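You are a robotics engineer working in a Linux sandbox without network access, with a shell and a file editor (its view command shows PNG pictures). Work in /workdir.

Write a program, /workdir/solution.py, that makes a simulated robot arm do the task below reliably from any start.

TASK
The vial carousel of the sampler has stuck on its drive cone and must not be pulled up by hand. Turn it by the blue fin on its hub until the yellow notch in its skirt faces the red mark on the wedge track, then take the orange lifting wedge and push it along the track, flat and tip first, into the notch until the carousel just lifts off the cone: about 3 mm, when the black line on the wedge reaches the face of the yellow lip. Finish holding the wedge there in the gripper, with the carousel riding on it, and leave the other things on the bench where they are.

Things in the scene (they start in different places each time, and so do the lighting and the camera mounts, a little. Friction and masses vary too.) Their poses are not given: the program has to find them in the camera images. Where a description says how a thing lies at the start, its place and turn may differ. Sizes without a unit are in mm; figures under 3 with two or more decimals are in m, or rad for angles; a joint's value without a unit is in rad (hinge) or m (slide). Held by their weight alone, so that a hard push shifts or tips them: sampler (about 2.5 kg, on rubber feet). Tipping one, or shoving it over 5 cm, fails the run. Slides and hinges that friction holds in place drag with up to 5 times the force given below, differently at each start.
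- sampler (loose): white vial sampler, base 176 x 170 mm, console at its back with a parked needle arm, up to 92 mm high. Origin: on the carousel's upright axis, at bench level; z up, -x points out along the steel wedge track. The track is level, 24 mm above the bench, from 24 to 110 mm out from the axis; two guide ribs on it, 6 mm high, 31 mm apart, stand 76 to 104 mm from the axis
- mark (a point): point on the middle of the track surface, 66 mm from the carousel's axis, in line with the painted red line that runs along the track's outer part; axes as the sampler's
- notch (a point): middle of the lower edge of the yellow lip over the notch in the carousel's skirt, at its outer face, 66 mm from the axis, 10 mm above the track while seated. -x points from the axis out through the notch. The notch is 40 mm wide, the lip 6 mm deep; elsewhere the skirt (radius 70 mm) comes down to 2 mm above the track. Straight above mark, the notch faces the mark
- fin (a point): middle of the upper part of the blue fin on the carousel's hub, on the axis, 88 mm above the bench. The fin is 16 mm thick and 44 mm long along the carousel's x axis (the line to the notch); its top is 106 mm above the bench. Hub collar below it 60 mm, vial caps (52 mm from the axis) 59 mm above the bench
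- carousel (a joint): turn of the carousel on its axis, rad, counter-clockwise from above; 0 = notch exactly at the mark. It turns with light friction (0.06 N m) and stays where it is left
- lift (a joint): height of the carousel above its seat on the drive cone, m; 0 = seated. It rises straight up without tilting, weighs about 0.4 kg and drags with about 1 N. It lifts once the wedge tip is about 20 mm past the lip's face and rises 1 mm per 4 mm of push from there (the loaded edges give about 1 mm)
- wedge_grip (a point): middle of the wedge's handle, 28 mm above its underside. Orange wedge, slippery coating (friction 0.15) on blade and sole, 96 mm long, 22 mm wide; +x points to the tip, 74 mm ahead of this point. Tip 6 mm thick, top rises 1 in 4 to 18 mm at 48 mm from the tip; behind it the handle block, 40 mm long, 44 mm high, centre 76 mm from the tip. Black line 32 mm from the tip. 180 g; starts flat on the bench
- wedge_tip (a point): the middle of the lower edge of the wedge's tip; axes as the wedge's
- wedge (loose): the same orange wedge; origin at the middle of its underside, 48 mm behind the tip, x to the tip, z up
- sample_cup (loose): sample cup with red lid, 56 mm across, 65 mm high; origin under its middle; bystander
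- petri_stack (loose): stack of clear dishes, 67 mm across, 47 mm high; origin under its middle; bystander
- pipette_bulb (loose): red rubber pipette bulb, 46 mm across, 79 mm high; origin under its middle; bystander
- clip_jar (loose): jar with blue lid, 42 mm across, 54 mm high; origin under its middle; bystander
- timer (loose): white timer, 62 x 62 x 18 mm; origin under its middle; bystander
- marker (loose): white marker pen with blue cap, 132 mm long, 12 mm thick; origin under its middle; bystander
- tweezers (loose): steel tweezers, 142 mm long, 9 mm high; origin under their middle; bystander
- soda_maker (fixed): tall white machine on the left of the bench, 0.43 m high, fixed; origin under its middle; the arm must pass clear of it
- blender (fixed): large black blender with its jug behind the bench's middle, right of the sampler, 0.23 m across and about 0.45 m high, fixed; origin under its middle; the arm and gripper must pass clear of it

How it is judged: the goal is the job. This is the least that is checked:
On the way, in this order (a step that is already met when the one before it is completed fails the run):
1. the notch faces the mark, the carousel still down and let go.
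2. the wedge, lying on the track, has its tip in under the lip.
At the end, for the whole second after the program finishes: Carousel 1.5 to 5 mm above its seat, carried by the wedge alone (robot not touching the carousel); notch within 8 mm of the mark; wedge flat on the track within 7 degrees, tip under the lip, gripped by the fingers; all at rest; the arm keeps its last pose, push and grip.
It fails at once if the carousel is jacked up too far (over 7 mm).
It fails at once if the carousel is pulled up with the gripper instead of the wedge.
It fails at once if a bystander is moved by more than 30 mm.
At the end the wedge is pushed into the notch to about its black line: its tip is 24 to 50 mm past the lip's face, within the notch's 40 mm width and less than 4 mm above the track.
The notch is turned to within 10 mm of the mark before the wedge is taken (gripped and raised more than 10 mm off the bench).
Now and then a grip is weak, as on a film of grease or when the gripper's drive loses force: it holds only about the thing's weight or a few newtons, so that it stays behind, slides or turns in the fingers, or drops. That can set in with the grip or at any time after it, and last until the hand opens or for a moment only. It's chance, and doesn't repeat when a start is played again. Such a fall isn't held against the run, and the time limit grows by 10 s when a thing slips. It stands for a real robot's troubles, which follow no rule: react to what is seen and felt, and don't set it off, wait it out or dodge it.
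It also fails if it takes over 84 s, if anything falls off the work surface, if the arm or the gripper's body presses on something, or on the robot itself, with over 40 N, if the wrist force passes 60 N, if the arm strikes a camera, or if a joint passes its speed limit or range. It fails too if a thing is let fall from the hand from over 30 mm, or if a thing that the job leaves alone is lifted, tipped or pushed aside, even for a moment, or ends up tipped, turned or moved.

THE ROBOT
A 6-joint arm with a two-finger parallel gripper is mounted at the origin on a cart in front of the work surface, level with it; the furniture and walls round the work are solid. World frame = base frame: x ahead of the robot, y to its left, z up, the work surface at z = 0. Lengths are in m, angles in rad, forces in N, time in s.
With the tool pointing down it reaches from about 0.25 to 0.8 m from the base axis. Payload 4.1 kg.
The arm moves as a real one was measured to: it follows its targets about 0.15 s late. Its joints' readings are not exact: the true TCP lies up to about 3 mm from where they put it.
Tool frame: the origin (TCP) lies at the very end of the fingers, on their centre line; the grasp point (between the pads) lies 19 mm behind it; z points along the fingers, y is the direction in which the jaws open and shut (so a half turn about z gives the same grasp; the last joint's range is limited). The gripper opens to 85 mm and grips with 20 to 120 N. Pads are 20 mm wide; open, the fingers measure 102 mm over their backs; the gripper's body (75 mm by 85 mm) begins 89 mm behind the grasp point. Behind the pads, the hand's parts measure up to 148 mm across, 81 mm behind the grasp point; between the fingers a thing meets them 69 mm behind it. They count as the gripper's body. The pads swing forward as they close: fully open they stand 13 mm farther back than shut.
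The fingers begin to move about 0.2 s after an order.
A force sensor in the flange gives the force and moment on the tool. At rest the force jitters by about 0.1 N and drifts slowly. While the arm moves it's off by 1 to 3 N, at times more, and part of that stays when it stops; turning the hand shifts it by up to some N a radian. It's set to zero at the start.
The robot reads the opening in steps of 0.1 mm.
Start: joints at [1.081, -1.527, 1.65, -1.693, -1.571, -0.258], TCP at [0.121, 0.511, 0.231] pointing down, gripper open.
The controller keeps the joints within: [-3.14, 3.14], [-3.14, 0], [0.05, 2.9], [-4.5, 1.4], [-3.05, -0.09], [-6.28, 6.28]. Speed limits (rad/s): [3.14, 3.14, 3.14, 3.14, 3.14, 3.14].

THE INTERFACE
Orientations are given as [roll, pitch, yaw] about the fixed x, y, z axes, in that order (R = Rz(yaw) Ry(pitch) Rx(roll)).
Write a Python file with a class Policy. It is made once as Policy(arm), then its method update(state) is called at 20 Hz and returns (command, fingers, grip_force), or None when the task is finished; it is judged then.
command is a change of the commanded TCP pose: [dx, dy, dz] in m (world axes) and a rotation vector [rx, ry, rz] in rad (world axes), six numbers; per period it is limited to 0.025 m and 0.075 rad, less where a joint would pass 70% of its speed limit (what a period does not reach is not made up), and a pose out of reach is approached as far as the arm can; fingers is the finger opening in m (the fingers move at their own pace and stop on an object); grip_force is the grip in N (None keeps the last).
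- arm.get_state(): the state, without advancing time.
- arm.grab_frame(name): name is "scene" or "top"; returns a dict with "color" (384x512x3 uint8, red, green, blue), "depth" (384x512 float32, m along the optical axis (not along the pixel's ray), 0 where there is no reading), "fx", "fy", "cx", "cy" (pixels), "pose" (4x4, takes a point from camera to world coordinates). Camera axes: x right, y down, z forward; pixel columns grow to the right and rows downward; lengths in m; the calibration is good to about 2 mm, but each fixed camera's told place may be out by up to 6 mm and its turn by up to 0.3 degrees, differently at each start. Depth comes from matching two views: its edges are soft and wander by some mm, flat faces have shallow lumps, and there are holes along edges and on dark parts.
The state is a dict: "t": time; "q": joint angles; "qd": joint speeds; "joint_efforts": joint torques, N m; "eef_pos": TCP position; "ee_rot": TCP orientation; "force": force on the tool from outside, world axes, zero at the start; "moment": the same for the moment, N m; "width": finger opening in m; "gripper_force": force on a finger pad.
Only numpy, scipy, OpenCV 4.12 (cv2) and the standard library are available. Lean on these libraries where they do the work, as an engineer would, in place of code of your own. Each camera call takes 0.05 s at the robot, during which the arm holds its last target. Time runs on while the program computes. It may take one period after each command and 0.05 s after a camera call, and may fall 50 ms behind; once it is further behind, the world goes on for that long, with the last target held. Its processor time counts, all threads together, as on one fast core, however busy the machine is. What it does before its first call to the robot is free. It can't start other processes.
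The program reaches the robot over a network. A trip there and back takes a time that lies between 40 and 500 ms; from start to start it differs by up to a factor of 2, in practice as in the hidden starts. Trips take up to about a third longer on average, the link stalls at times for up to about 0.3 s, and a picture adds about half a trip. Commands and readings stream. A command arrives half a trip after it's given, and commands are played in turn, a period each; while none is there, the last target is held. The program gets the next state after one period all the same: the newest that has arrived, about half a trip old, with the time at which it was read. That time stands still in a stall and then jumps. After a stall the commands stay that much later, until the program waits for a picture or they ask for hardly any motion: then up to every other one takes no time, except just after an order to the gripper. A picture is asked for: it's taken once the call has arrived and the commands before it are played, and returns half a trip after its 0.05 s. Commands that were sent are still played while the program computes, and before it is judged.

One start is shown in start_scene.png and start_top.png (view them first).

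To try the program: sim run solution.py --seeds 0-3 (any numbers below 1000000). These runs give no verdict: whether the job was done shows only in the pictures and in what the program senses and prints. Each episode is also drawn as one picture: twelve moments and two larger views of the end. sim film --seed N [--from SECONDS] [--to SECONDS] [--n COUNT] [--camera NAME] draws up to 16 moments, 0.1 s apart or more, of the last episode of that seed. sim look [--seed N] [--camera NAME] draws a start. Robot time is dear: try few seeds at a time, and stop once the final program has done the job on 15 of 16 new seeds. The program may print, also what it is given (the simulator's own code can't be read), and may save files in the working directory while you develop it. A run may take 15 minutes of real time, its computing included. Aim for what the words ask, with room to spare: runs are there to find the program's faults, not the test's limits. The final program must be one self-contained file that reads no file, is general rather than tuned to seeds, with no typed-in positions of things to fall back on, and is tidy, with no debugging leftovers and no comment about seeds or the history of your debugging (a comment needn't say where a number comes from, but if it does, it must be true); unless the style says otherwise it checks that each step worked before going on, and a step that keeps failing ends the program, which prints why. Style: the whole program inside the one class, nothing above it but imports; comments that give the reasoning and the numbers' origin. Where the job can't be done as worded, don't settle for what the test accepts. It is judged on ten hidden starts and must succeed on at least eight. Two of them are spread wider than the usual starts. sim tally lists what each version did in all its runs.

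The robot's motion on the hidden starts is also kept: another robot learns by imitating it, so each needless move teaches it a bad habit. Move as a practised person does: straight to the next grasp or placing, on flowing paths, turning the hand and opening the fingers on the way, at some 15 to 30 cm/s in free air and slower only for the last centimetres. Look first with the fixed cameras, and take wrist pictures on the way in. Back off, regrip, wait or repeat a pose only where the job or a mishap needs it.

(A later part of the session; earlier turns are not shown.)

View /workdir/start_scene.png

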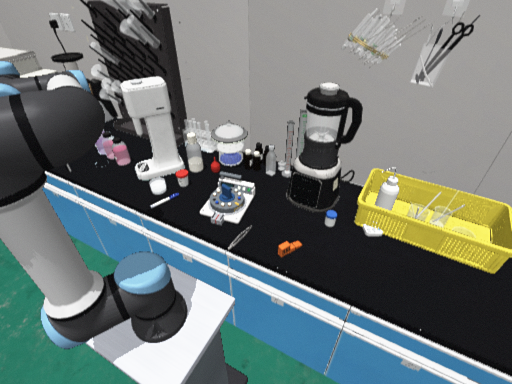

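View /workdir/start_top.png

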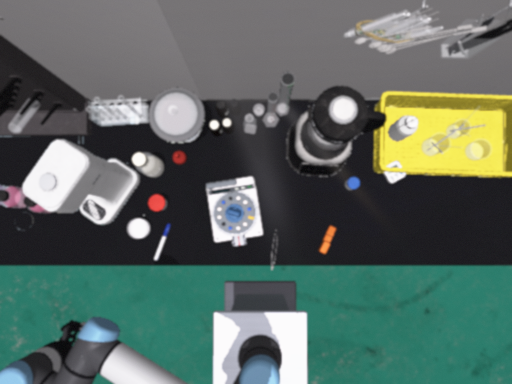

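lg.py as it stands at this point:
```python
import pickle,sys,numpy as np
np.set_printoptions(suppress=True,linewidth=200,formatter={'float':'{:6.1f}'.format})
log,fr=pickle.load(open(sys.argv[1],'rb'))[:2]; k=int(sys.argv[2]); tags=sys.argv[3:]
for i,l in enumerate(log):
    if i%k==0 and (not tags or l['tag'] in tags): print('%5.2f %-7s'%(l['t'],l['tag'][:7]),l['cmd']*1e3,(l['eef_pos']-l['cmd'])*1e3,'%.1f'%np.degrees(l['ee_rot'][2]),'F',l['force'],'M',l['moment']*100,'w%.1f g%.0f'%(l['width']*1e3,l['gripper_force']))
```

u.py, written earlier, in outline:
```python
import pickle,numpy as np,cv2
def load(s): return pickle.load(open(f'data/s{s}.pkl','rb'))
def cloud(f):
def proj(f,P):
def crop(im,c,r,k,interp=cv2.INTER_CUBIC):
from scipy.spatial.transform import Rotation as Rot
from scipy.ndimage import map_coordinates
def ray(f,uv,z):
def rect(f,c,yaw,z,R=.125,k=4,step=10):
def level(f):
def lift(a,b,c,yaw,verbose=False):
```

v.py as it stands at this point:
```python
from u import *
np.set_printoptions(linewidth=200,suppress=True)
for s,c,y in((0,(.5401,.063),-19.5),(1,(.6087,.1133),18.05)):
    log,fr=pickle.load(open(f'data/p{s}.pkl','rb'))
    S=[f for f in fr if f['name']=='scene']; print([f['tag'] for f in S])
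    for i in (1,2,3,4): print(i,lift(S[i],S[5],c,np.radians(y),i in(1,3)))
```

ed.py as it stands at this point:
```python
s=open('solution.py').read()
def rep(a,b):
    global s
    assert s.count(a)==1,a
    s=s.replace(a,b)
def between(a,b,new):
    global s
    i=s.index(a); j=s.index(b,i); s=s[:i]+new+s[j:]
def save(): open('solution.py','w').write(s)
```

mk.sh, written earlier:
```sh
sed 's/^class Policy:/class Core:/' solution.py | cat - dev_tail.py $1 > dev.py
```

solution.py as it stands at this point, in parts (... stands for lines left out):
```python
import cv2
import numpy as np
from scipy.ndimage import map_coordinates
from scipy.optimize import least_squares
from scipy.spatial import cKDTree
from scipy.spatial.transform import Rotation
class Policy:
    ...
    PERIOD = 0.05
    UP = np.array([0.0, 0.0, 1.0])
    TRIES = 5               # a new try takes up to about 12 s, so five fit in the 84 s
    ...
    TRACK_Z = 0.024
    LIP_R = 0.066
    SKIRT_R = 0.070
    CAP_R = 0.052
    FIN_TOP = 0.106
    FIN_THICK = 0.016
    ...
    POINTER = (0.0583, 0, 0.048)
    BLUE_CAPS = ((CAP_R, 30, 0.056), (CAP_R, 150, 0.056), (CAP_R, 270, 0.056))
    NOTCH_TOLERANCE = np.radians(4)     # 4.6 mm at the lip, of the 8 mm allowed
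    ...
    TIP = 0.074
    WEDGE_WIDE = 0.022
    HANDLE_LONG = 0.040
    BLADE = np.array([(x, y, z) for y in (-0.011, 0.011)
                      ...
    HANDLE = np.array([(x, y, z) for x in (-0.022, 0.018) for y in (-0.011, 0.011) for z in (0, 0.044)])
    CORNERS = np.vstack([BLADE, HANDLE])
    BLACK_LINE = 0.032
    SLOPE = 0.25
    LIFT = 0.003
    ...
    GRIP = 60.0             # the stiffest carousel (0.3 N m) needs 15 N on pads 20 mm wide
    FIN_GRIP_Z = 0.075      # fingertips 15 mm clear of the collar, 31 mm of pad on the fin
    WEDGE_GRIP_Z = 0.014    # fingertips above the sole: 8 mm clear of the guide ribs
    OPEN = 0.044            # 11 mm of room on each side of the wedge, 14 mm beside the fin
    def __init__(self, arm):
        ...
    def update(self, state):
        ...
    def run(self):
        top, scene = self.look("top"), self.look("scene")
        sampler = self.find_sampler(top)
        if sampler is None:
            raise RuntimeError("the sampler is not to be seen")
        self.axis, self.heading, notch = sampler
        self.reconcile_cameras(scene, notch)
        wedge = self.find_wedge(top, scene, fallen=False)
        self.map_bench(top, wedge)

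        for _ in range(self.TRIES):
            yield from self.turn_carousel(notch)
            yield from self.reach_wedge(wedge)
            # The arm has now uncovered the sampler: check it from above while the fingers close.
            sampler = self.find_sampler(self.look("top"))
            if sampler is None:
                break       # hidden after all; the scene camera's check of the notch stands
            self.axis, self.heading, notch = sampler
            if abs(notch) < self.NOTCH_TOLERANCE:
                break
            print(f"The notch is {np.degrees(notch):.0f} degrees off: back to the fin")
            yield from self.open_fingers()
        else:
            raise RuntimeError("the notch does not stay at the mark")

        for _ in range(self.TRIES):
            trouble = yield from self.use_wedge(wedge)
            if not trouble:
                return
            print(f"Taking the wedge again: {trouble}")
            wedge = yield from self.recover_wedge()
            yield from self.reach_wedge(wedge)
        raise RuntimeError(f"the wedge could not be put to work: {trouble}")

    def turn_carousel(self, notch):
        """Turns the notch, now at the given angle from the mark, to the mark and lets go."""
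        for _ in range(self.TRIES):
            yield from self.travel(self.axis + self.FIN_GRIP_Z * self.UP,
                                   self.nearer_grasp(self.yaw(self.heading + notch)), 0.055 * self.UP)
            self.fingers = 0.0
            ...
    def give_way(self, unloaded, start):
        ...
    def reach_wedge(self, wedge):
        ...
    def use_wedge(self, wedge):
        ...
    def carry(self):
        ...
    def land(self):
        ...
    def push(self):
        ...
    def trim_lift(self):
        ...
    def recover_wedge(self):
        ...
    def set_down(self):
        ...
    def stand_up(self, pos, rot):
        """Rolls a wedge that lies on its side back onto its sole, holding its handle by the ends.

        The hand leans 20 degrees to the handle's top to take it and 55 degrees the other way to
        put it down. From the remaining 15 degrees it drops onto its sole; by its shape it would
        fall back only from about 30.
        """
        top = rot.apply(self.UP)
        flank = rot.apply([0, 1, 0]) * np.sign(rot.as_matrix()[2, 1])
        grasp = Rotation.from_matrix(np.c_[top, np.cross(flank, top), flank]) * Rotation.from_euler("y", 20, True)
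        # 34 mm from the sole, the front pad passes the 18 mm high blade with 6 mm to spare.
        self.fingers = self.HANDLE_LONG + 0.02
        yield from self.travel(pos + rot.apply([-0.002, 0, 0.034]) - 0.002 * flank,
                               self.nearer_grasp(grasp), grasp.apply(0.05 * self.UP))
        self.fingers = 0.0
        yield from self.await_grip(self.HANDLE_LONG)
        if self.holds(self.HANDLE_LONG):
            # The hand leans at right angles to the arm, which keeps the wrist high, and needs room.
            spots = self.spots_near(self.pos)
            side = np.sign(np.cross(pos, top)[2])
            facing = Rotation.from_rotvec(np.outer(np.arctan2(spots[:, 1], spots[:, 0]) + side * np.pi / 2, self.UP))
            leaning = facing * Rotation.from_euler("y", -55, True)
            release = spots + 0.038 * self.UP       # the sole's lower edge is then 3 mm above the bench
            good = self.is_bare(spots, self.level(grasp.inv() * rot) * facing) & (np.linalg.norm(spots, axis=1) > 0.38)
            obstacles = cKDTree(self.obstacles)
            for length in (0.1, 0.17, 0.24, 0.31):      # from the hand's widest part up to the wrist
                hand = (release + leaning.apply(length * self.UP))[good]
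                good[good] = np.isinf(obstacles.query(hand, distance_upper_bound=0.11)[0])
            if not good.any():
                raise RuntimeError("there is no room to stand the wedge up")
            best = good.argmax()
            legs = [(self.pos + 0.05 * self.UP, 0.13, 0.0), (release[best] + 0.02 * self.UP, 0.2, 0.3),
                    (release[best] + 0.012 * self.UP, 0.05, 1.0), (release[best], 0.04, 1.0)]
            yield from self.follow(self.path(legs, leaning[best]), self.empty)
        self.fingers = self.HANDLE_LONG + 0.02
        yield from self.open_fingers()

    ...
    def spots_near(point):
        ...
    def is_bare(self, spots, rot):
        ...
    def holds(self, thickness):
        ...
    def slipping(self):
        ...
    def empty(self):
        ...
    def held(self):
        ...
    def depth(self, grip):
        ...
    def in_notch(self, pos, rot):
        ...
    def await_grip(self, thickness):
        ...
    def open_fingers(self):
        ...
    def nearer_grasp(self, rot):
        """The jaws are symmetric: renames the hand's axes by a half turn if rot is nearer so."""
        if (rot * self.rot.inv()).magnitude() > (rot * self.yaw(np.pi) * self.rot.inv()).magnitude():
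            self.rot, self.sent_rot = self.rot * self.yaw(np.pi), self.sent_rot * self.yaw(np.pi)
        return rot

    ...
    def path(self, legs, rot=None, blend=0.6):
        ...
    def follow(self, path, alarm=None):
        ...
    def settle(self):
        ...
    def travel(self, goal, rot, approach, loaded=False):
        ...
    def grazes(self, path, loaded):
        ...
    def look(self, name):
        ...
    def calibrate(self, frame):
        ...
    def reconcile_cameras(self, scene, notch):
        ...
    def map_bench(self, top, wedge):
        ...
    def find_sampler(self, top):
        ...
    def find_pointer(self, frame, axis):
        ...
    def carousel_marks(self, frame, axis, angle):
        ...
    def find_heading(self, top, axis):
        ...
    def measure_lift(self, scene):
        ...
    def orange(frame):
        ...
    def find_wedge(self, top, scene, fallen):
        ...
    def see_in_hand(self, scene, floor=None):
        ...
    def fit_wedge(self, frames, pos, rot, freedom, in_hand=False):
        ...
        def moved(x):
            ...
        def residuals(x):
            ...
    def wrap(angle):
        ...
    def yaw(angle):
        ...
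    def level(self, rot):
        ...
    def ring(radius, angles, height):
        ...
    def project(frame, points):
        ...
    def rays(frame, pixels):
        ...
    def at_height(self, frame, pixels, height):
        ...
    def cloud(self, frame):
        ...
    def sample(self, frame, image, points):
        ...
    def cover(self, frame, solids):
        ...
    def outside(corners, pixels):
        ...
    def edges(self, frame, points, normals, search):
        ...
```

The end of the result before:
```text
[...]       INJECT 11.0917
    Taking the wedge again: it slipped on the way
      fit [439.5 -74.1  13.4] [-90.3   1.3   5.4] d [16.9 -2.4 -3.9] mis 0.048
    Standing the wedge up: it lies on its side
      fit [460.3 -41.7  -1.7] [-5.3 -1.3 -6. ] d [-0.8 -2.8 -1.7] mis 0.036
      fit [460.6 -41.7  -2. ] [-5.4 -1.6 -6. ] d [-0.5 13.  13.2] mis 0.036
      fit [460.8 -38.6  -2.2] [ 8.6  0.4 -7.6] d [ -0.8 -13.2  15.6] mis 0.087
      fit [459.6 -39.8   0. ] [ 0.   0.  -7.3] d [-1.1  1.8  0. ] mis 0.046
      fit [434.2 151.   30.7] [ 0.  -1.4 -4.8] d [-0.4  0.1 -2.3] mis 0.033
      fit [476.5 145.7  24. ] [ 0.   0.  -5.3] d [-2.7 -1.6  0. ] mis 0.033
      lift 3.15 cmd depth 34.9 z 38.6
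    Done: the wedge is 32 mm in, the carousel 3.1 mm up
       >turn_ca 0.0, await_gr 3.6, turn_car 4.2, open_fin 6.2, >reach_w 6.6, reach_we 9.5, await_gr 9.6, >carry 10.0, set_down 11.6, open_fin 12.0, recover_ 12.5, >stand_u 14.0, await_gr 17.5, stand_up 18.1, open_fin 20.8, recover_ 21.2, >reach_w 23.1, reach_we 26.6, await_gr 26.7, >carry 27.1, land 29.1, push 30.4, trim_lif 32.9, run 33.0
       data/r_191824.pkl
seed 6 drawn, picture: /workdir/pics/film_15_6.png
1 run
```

```bash
cd /workdir; python3 lg.py data/r_190736.pkl 2 | awk '($1>17.6&&$1<19.8)||($1>23.6&&$1<28.3)'; sim film --seed 6 --from 16.5 --to 23 --n 12; sim tally
cat > v.py <<'E'
from u import *
log,fr=pickle.load(open('data/r_191824.pkl','rb'))
T=[f for f in fr if f['tag'] in('','recover_wedge')]
cv2.imwrite('a.png',np.vstack([np.hstack([crop(f['color'][:,:,::-1],proj(f,[.42,-.04,0]),40,6) for f in T if f['name']==n]) for n in('top','scene')]))
E
python3 v.py
```

View /workdir/a.png

```text
17.70 await_g [ 411.6 -177.5    9.7] [  -0.2    1.1    2.4] 96.2 F [   1.2    0.6    0.8] M [  63.7    4.8    2.1] w60.0 g0
17.79 await_g [ 411.6 -177.5    9.7] [  -0.1    0.4    0.8] 96.2 F [   1.1    0.5    1.0] M [  63.3    5.2    1.8] w60.0 g0
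17.90 await_g [ 411.6 -177.5    9.7] [  -0.1    0.1    0.2] 96.2 F [   0.8    0.6    1.0] M [  63.4    5.8    2.5] w60.0 g0
18.00 await_g [ 411.6 -177.5    9.7] [  -0.0    0.0    0.0] 96.2 F [   0.8    0.4    1.2] M [  62.4    4.2    3.0] w54.1 g0
18.10 await_g [ 411.6 -177.5    9.7] [   0.0    0.0    0.0] 96.2 F [  -1.6    7.6   14.6] M [ 107.9   48.9   -4.4] w39.2 g11
18.20 stand_u [ 411.6 -177.5   10.0] [   0.3   -0.2    0.3] 96.1 F [  -2.8    5.2   14.1] M [  50.5  110.3  -40.4] w35.8 g59
18.29 stand_u [ 411.6 -177.5   12.1] [   0.3   -0.2   -1.9] 96.1 F [   1.6   -0.3    4.0] M [  10.2  -21.2   15.4] w35.5 g61
18.40 stand_u [ 411.6 -177.5   17.7] [   0.1   -0.0   -7.8] 96.2 F [   1.8    0.2    2.2] M [  49.5  -16.9   11.3] w39.0 g13
18.50 stand_u [ 411.6 -177.5   27.0] [  -0.0    0.0  -17.0] 96.2 F [   1.0   -0.0   -0.2] M [  70.3    2.2    4.6] w39.0 g13
18.60 stand_u [ 411.6 -177.5   38.5] [  -0.1    0.1  -26.9] 96.2 F [   0.9   -0.0   -0.7] M [  69.7    1.5    4.5] w39.0 g13
18.70 stand_u [ 411.6 -177.5   48.7] [  -0.2    0.1  -33.0] 96.2 F [   0.2    0.1   -1.0] M [  73.8    7.9    0.2] w38.6 g15
18.80 stand_u [ 411.6 -177.5   55.5] [  -0.1    0.1  -32.0] 96.2 F [   0.8   -0.4   -1.5] M [  72.8    6.8    1.6] w38.0 g15
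18.90 stand_u [ 411.6 -177.5   58.4] [  -0.1    0.1  -24.8] 96.1 F [   0.9    0.4    0.2] M [  81.4   -6.7    6.9] w31.0 g0
18.99 stand_u [ 411.6 -177.5   58.8] [   0.2    0.0  -15.8] 95.8 F [   0.9    0.3    1.2] M [  64.4    6.4    1.9] w8.8 g0
19.10 stand_u [ 411.6 -177.5   58.8] [   0.2    0.1   -7.3] 95.0 F [   1.3    0.5    0.6] M [  60.8    6.0    2.3] w0.0 g0
19.20 open_fi [ 411.6 -177.5   58.8] [   0.2    0.0   -2.9] 93.9 F [   0.7   -0.7    0.5] M [  44.5    8.4    1.4] w0.0 g0
19.29 open_fi [ 411.6 -177.5   58.8] [   0.1   -0.4   -0.9] 93.0 F [   1.3   -1.0    0.2] M [  32.3    7.3    0.5] w0.0 g0
19.40 open_fi [ 411.6 -177.5   58.8] [   0.0   -0.3   -0.2] 92.6 F [   0.5   -0.2    0.5] M [  36.6    8.1    1.2] w0.0 g0
19.50 open_fi [ 411.6 -177.5   58.8] [   0.0   -0.1   -0.0] 92.5 F [   0.7   -0.0    0.3] M [  37.9    8.3    0.1] w0.0 g0
19.60 open_fi [ 411.6 -177.5   58.8] [   0.0   -0.0    0.0] 92.5 F [   0.6    0.1    0.3] M [  38.7    8.1    0.8] w13.4 g0
19.70 recover [ 411.6 -177.5   58.9] [   0.0   -0.0   -0.1] 92.5 F [   0.6   -0.2    0.0] M [  38.7    8.2    1.8] w28.4 g0
23.68 await_g [ 418.6 -171.5    9.6] [  -0.1    0.8    1.8] 88.0 F [   0.0    0.2    0.9] M [  64.9   -0.9   -0.3] w60.0 g0
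23.77 await_g [ 418.6 -171.5    9.6] [  -0.1    0.3    0.5] 88.0 F [   0.4    0.5    1.0] M [  65.0   -2.7   -0.2] w60.0 g0
23.88 await_g [ 418.6 -171.5    9.6] [  -0.0    0.1    0.1] 88.0 F [   0.5    0.5    1.5] M [  64.6   -2.2    1.0] w60.0 g0
23.97 await_g [ 418.6 -171.5    9.6] [  -0.0    0.0    0.0] 88.0 F [   0.5    0.9    1.3] M [  65.1   -1.3    0.9] w55.3 g0
24.07 await_g [ 418.6 -171.5    9.6] [   0.0    0.0    0.0] 88.0 F [   0.2    8.1   15.5] M [  98.6   11.0    3.7] w39.2 g11
24.18 stand_u [ 418.6 -171.5    9.9] [   0.3   -0.2    0.3] 88.0 F [  -3.5    5.8   14.7] M [  56.9  117.6  -48.6] w35.8 g59
24.27 stand_u [ 418.6 -171.5   12.0] [   0.3   -0.2   -1.8] 88.0 F [  -3.3    5.7   14.3] M [  57.8  117.4  -47.9] w35.8 g59
24.37 stand_u [ 418.6 -171.5   17.5] [   0.3   -0.2   -7.3] 88.0 F [  -3.1    5.8   14.2] M [  55.9  112.1  -45.2] w35.8 g59
24.47 stand_u [ 418.6 -171.5   26.9] [   0.2   -0.1  -16.6] 88.0 F [   0.9    0.5    3.8] M [  35.4    2.2    1.0] w35.6 g60
24.57 stand_u [ 418.6 -171.5   38.3] [  -0.2    0.2  -27.0] 88.0 F [   0.1    0.9   -2.2] M [ 103.4    3.0    0.6] w35.5 g60
24.68 stand_u [ 418.6 -171.5   48.6] [  -0.3    0.2  -33.1] 88.0 F [   0.7    1.2   -2.8] M [ 102.3    2.3    1.5] w35.5 g60
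24.77 stand_u [ 418.6 -171.5   55.4] [  -0.2    0.2  -32.2] 88.0 F [   1.2    0.8   -2.0] M [ 104.1    1.7    1.1] w35.5 g60
24.88 stand_u [ 418.6 -171.5   58.3] [  -0.1    0.2  -25.0] 88.0 F [   0.2    0.4   -2.0] M [ 101.5    1.5    1.5] w35.5 g60
24.98 stand_u [ 418.6 -171.5   58.7] [   0.0    0.2  -15.3] 87.8 F [   0.4    0.1   -1.7] M [  98.9    1.7    1.7] w35.5 g60
25.07 stand_u [ 418.6 -171.5   58.4] [   0.0    0.2   -7.2] 87.3 F [   1.2    0.3   -1.9] M [  93.6    1.3    3.1] w35.5 g60
25.18 stand_u [ 418.6 -171.5   58.0] [  -0.0    0.2   -2.4] 86.4 F [   0.8    0.8   -1.9] M [  79.9    3.1    2.0] w35.5 g60
25.27 stand_u [ 418.6 -171.5   57.4] [  -0.2    0.2   -0.3] 85.4 F [   0.3    1.2   -2.4] M [  61.6    7.1    0.9] w35.5 g60
25.38 stand_u [ 418.6 -171.5   56.7] [  -0.4    0.2    0.6] 84.3 F [   0.5    0.4   -2.1] M [  41.7    9.1    1.1] w35.5 g60
25.48 stand_u [ 418.6 -171.5   56.0] [  -0.5    0.2    1.0] 83.1 F [  -0.1    0.2   -3.0] M [  20.1   14.0    1.1] w35.5 g60
25.57 stand_u [ 418.6 -171.5   55.3] [  -0.5    0.3    1.2] 82.1 F [   0.6   -0.4   -3.0] M [   0.0   18.9    0.4] w35.5 g60
25.68 stand_u [ 418.6 -171.5   54.5] [  -0.6    0.3    1.4] 81.0 F [   0.6   -0.2   -3.2] M [ -20.4   21.9    0.9] w35.5 g60
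25.77 stand_u [ 418.6 -171.5   53.8] [  -0.5    0.4    1.5] 79.9 F [  -0.2   -0.4   -2.4] M [ -41.6   28.3   -0.1] w35.5 g60
25.88 stand_u [ 418.6 -171.5   53.1] [  -0.5    0.4    1.6] 78.9 F [  -0.3   -0.2   -2.8] M [ -61.7   34.9   -0.3] w35.5 g60
25.98 stand_u [ 418.6 -171.5   52.3] [  -0.5    0.5    1.6] 77.8 F [  -0.3   -0.5   -3.0] M [ -80.7   40.6    0.5] w35.5 g60
26.07 stand_u [ 418.6 -171.5   51.6] [  -0.5    0.5    1.8] 76.8 F [   0.5   -0.1   -3.9] M [ -97.8   45.3   -0.2] w35.5 g60
26.18 stand_u [ 418.6 -171.5   50.6] [  -0.5    0.5    2.0] 75.5 F [   0.1   -0.1   -3.3] M [-117.6   52.6    0.4] w35.5 g60
26.27 stand_u [ 418.6 -171.5   48.9] [  -0.5    0.6    3.1] 74.2 F [  -0.2    0.2   -4.5] M [-133.5   60.3    0.8] w35.5 g60
26.38 stand_u [ 418.6 -171.5   46.2] [  -0.4    0.6    5.0] 72.7 F [  -1.3    0.2   -4.6] M [-150.5   67.5    0.3] w35.5 g60
26.47 stand_u [ 418.6 -171.5   43.1] [  -0.4    0.5    7.4] 71.3 F [  -1.0   -0.1   -4.5] M [-164.7   75.4    0.8] w35.5 g60
26.57 stand_u [ 418.6 -171.5   40.3] [  -0.3    0.2    8.6] 69.8 F [   0.2   -0.4   -4.8] M [-177.8   80.1    0.6] w35.5 g60
26.67 stand_u [ 418.6 -171.5   38.7] [  -0.2    0.1    8.3] 68.7 F [  -0.3    0.3   -5.4] M [-182.8   85.1    1.3] w35.5 g60
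26.77 stand_u [ 418.6 -171.5   38.1] [  -0.2   -0.0    5.9] 68.0 F [  -0.1    0.0   -5.1] M [-186.6   86.8    1.2] w35.5 g60
26.88 stand_u [ 418.6 -171.5   38.0] [  -0.1   -0.0    3.4] 67.8 F [  -0.6    0.8   -4.6] M [-186.1   86.1    2.1] w35.5 g60
26.98 open_fi [ 418.6 -171.5   38.0] [  -0.1    0.0    1.5] 67.7 F [  -0.4    0.3   -4.9] M [-187.8   86.1    1.3] w35.5 g60
27.07 open_fi [ 418.6 -171.5   38.0] [  -0.1    0.0    0.4] 67.7 F [  -0.7    0.5   -4.8] M [-185.5   85.7    1.3] w35.5 g60
27.17 open_fi [ 418.6 -171.5   38.0] [  -0.1    0.0    0.1] 67.7 F [  -0.2    0.5   -4.6] M [-185.1   84.7    1.6] w35.5 g60
27.27 open_fi [ 418.6 -171.5   38.0] [  -0.1    0.0   -0.1] 67.7 F [   0.0    0.4   -4.4] M [-185.0   84.9   -0.1] w35.5 g60
27.38 recover [ 418.6 -171.5   38.4] [  -0.0    0.0   -0.4] 67.7 F [  -0.1    0.3   -2.0] M [-129.5   57.2    0.6] w49.0 g0
27.47 recover [ 418.6 -171.5   40.8] [   0.0   -0.0   -2.8] 67.7 F [  -0.3    0.2   -1.9] M [-129.9   56.9    0.5] w59.7 g0
27.57 recover [ 418.6 -171.5   47.2] [   0.0    0.0   -9.2] 67.7 F [  -0.1    0.3   -2.0] M [-130.3   56.7    0.1] w60.0 g0
27.67 recover [ 418.5 -171.5   57.9] [   0.1   -0.0  -19.6] 67.7 F [  -0.2    0.5   -2.4] M [-132.4   58.1    0.6] w60.0 g0
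27.77 recover [ 417.4 -171.0   71.1] [   1.2   -0.4  -30.8] 67.7 F [  -0.5   -0.0   -3.4] M [-135.9   61.2    1.2] w60.0 g0
27.88 recover [ 414.0 -169.6   83.9] [   4.6   -1.8  -38.7] 67.7 F [  -0.6    0.1   -3.2] M [-138.0   62.4    1.1] w60.0 g0
27.98 recover [ 407.5 -167.0   94.9] [  10.9   -4.4  -40.9] 67.7 F [  -0.3    0.2   -4.2] M [-138.9   61.9   -0.8] w60.0 g0
28.07 recover [ 398.5 -163.3  104.4] [  19.2   -7.9  -38.7] 67.7 F [  -0.6    0.5   -4.0] M [-137.1   59.8   -1.5] w60.0 g0
28.18 recover [ 388.3 -159.1  113.2] [  26.7  -11.2  -35.0] 67.7 F [  -0.7    0.0   -3.2] M [-135.8   56.8   -4.3] w60.0 g0
28.27 recover [ 377.9 -154.8  121.8] [  32.4  -13.5  -33.0] 67.7 F [   0.5   -0.3   -3.1] M [-130.5   54.2   -4.0] w60.0 g0
picture: /workdir/pics/part_1_6.png
version 1, cap.py: 4 runs, on seeds 0-3; peak wrist force 0 N, highest fall 0 mm, largest shift of a thing to be left alone 0 mm
version 2, proto.py: 2 runs, on seeds 0-1; peak wrist force 22 N, highest fall 0 mm, largest shift of a thing to be left alone 0 mm
version 3, dev.py: 4 runs, on seeds 0-3; peak wrist force 14 N, highest fall 0 mm, largest shift of a thing to be left alone 0 mm
version 4, dev.py: 1 runs, on seeds 4; peak wrist force 52 N, highest fall 20 mm, largest shift of a thing to be left alone 4 mm
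version 5, dev.py: 1 runs, on seeds 5; peak wrist force 14 N, highest fall 2 mm, largest shift of a thing to be left alone 0 mm
version 6, dev.py: 1 runs, on seeds 6; peak wrist force 52 N, highest fall 16 mm, largest shift of a thing to be left alone 8 mm
version 7, dev.py: 1 runs, on seeds 4; peak wrist force 17 N, highest fall 15 mm, largest shift of a thing to be left alone 0 mm
version 8, dev.py: 1 runs, on seeds 6; peak wrist force 13 N, highest fall 16 mm, largest shift of a thing to be left alone 5 mm
The program as it stands hasn't run.
```

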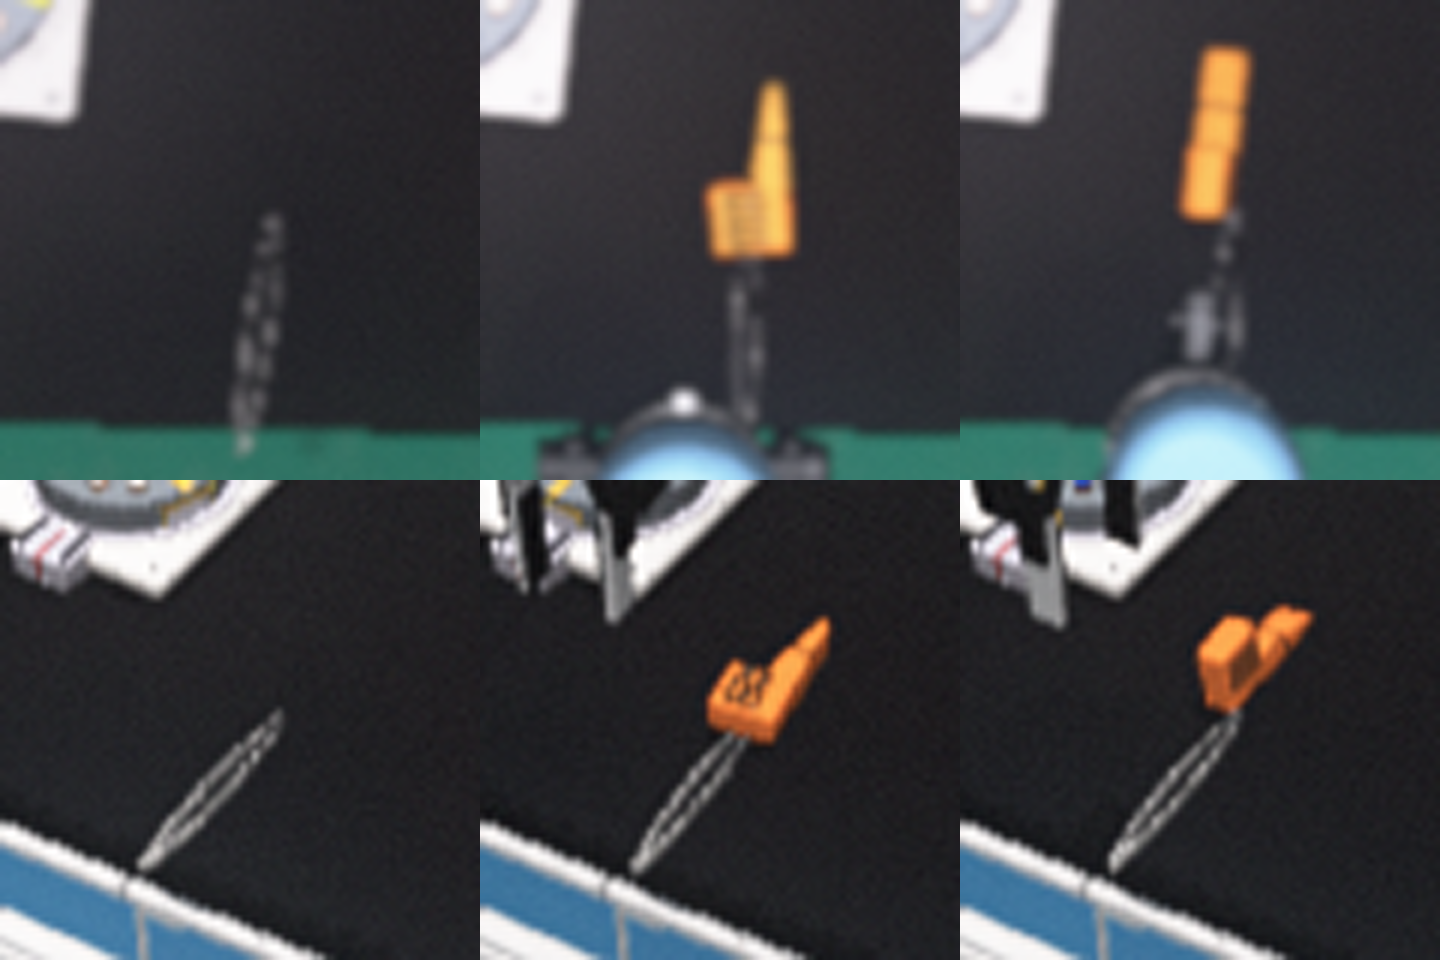

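```bash
cd /workdir; cat > e2.py <<'E'
from ed import *
between("        if (rot * self.rot.inv()).magnitude()","            self.rot, self.sent_rot =",
'''        turns = [(rot * self.yaw(half) * self.rot.inv()).as_rotvec() for half in (0, np.pi)]
        # The last joint turns against the hand's yaw; keep it 1.8 rad inside its range for the next move.
        costs = [np.linalg.norm(turn) + 10 * (abs(self.state["q"][5] - turn[2]) > 4.5) for turn in turns]
        if costs[1] < costs[0]:
''')
rep("legs = [(self.pos + 0.05 * self.UP, 0.13, 0.0), (release","legs = [(self.pos + 0.04 * self.UP, 0.13, 0.0), (release")
save()
E
python3 e2.py; sh mk.sh; sim run dev.py --seeds 7,9,11,17
cat > i.py <<'E'
    done=0; fin=0
    def inject(s,r):
        if s.fin==0 and s.tag=='turn_carousel' and s.n==8: s.fin=1; print('  INJECT fin')
        if s.fin==1:
            if s.tag=='turn_carousel': return r[0],.034,r[2]
            s.fin=2
        if s.done==0 and s.tag=='>carry' and s.n==20 or s.done==2 and s.tag=='land' and s.n==15: s.done+=1; print('  INJECT',s.state['t'])
        if s.done in(1,3):
            if r[1]>0: s.done+=1
            else: return r[0],r[1],20
        return r
E
sh mk.sh i.py; sim run dev.py --seeds 13,8
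```

```text
seed 7: ran (26.45 s, 0.15 s of it while the program computed)
  peaks (forces smoothed over 0.04 s; joint_speed as a share of its limit): {'wrist_N': 9.29, 'joint_speed': 0.3}
  printed:
      sampler (array([486.1, 196.9,   0. ]), array([-10.8,  41.5]))
      fit [ 530.5 -365.2    0. ] [ 0.   0.  22.7] d [-2.6  2.6  0. ] mis 0.044
      sampler (array([486. , 196.1,   0. ]), array([-10.8,   0.4]))
      graze 10 await_grip
      graze 1 await_grip
      graze 8 await_grip
    Taking the wedge again: it slipped on the way
      fit [ 527.8 -365.8    1.3] [ 0.   2.7 22.7] d [-2.7 -0.1 -7.9] mis 0.027
      fit [ 523.7 -366.6    0. ] [ 0.   0.  21.3] d [-6.7  0.7  0. ] mis 0.023
      graze 8 await_grip
      graze 1 await_grip
      graze 6 await_grip
      fit [ 439.8 -204.7   30.2] [ 0.  -1.7 12.8] d [  3.2 -17.5  -1.9] mis 0.083
    Taking the wedge again: it has shifted in the fingers
      fit [ 433.1 -188.    20.4] [ 0.  -3.5 12.8] d [0.4 0.2 0.4] mis 0.013
      fit [ 435.8 -188.5   -0. ] [ 0.   0.  12.4] d [ 2.9 -0.9 -0. ] mis 0.017
      graze 3 await_grip
      fit [338.6 224.   31.3] [ -0.    0.2 -10.8] d [-0.  -0.1 -1.7] mis 0.029
      fit [381.3 214.4  24. ] [  0.   0. -10.] d [-1.5 -1.6  0. ] mis 0.026
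      lift 2.8 cmd depth 35.2 z 38.6
    Done: the wedge is 34 mm in, the carousel 2.8 mm up
       >turn_ca 0.0, await_gr 3.3, turn_car 3.9, open_fin 5.4, >reach_w 5.8, reach_we 9.2, await_gr 9.3, >carry 9.8, set_down 10.2, open_fin 11.0, >reach_w 11.7, reach_we 12.5, await_gr 12.6, >carry 13.1, set_down 14.5, open_fin 16.2, >reach_w 16.7, reach_we 17.2, await_gr 17.3, >carry 17.8, land 20.8, push 22.2, trim_lif 24.6, run 24.8
       data/r_194319.pkl
seed 9: ran (18.8 s, 0.07 s of it while the program computed)
  peaks (forces smoothed over 0.04 s; joint_speed as a share of its limit): {'wrist_N': 18.22, 'joint_speed': 0.28}
  printed:
      sampler (array([586.1,  65.1,   0. ]), array([10.9, 59.6]))
      fit [ 528.  -254.3    0. ] [  0.    0.  -20.9] d [-1.7 -0.3  0. ] mis 0.033
      sampler (array([584.7,  66.9,   0. ]), array([10.8, -0.1]))
      fit [435.7  38.9  30.3] [-0.  -1.7 10.8] d [-1.6  0.6 -2.7] mis 0.025
      fit [482.4  47.1  24. ] [ 0.   0.  11.7] d [-3.2 -0.1 -0. ] mis 0.024
      lift 2.1 cmd depth 39.0 z 38.3
      fit [486.1  47.9  24. ] [ 0.   0.  12.1] d [-3.  -0.1 -0. ] mis 0.030
      lift 3.65 cmd depth 42.6 z 38.3
    Done: the wedge is 40 mm in, the carousel 3.6 mm up
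       >turn_ca 0.0, await_gr 3.8, turn_car 4.4, open_fin 6.2, >reach_w 6.6, reach_we 9.2, await_gr 9.3, >carry 9.7, land 12.2, push 13.6, trim_lif 16.3, run 17.2
       data/r_194009.pkl
seed 11: ran (19.73 s, 0.16 s of it while the program computed)
  peaks (forces smoothed over 0.04 s; joint_speed as a share of its limit): {'wrist_N': 6.58, 'joint_speed': 0.32}
  printed:
      sampler (array([515.8, 162.6,   0. ]), array([-18.9,  35. ]))
      fit [ 453.  -465.5    0. ] [ 0.   0.  34.1] d [-3.3  3.5  0. ] mis 0.060
      sampler (array([515.6, 161.9,   0. ]), array([-19. ,   0.6]))
      graze 3 await_grip
      fit [373.6 211.2  32.2] [  0.   -0.3 -19. ] d [-0.3  0.3 -0.8] mis 0.065
      fit [415.  196.8  24. ] [  0.    0.  -19.1] d [-0.6  0.2 -0. ] mis 0.027
      lift 2.7 cmd depth 34.1 z 38.3
    Done: the wedge is 33 mm in, the carousel 2.7 mm up
       >turn_ca 0.0, await_gr 3.5, turn_car 4.1, open_fin 5.4, >reach_w 5.8, reach_we 9.5, await_gr 9.6, >carry 10.1, land 14.1, push 15.5, trim_lif 17.9, run 18.1
       data/r_194004.pkl
seed 17: ran (18.22 s, 0.17 s of it while the program computed)
  peaks (forces smoothed over 0.04 s; joint_speed as a share of its limit): {'wrist_N': 10.34, 'joint_speed': 0.28}
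  printed:
      sampler (array([550.5,  40.8,   0. ]), array([-5.3, 37.8]))
      fit [ 486.8 -352.6    0. ] [0.  0.  6.2] d [-1.5  2.2  0. ] mis 0.041
      sampler (array([550.2,  42.3,   0. ]), array([-5.3,  0.3]))
      fit [401.8  55.8  31.5] [ 0.  -1.3 -5.3] d [ 1.  -0.2 -1.5] mis 0.028
      fit [443.4  50.2  24. ] [ 0.   0.  -4.9] d [-2.1 -1.9  0. ] mis 0.033
      lift 3.1 cmd depth 35.1 z 38.1
    Done: the wedge is 33 mm in, the carousel 3.1 mm up
       >turn_ca 0.0, await_gr 3.9, turn_car 4.4, open_fin 5.8, >reach_w 6.1, reach_we 9.0, await_gr 9.1, >carry 9.5, land 12.5, push 13.9, trim_lif 16.4, run 16.5
       data/r_193933.pkl
seed 7 drawn, picture: /workdir/pics/film_19_7.png
seed 9 drawn, picture: /workdir/pics/film_19_9.png
seed 11 drawn, picture: /workdir/pics/film_19_11.png
seed 17 drawn, picture: /workdir/pics/film_19_17.png
4 run
seed 13: ran (20.37 s)
  peaks (forces smoothed over 0.04 s; joint_speed as a share of its limit): {'wrist_N': 11.24, 'joint_speed': 0.38}
  printed:
      sampler (array([582.9,  53.5,   0. ]), array([-9.7, 31.9]))
      fit [ 517.8 -248.9    0. ] [ 0.   0.  35.9] d [-3.3  0.7  0. ] mis 0.036
      INJECT fin
    Taking the fin again: the notch is 24 degrees off
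      sampler (array([583.8,  56. ,   0. ]), array([-9.7,  0.1]))
      graze 4 await_grip
      INJECT 13.1417
      fit [436.9  80.7  31.7] [ 0.  -1.1 -9.7] d [ 1.1 -0.5 -1.3] mis 0.021
      fit [478.4  73.   24. ] [  0.    0.  -10.1] d [-0.9 -1.1 -0. ] mis 0.020
      lift 2.75 cmd depth 34.2 z 38.5
    Done: the wedge is 33 mm in, the carousel 2.7 mm up
       >turn_ca 0.0, await_gr 3.9, turn_car 4.5, >turn_ca 5.7, await_gr 6.8, turn_car 7.5, open_fin 8.6, >reach_w 9.0, reach_we 11.6, await_gr 11.7, >carry 12.2, land 14.8, push 16.2, trim_lif 18.6, run 18.8
       data/r_194976.pkl
seed 8: ran (23.26 s, 0.1 s of it while the program computed)
  peaks (forces smoothed over 0.04 s; joint_speed as a share of its limit): {'wrist_N': 17.81, 'joint_speed': 0.28}
  printed:
      sampler (array([549.7, 196.1,   0. ]), array([11.5, 66.3]))
      fit [ 429.7 -373.7    0. ] [  0.    0.  -35.6] d [-0.9  1.8  0. ] mis 0.035
      INJECT fin
    Taking the fin again: the notch is 38 degrees off
      sampler (array([546.7, 197.1,   0. ]), array([11.4, -0.2]))
      INJECT 14.975
      fit [398.2 167.6  31.1] [ 0.  -1.6 11.4] d [-1.4  0.6 -1.9] mis 0.020
      fit [443.7 175.8  24. ] [ 0.   0.  11.4] d [-2.  -0.5  0. ] mis 0.038
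      lift 2.5 cmd depth 36.8 z 38.3
    Done: the wedge is 35 mm in, the carousel 2.5 mm up
       >turn_ca 0.0, await_gr 3.4, turn_car 4.1, open_fin 6.0, >turn_ca 6.7, await_gr 7.7, turn_car 8.2, open_fin 9.6, >reach_w 10.0, reach_we 13.5, await_gr 13.6, >carry 14.0, land 17.5, push 18.9, trim_lif 21.5, run 21.6
       data/r_195083.pkl
seed 8 drawn, picture: /workdir/pics/film_21_8.png
seed 13 drawn, picture: /workdir/pics/film_21_13.png
2 run
```

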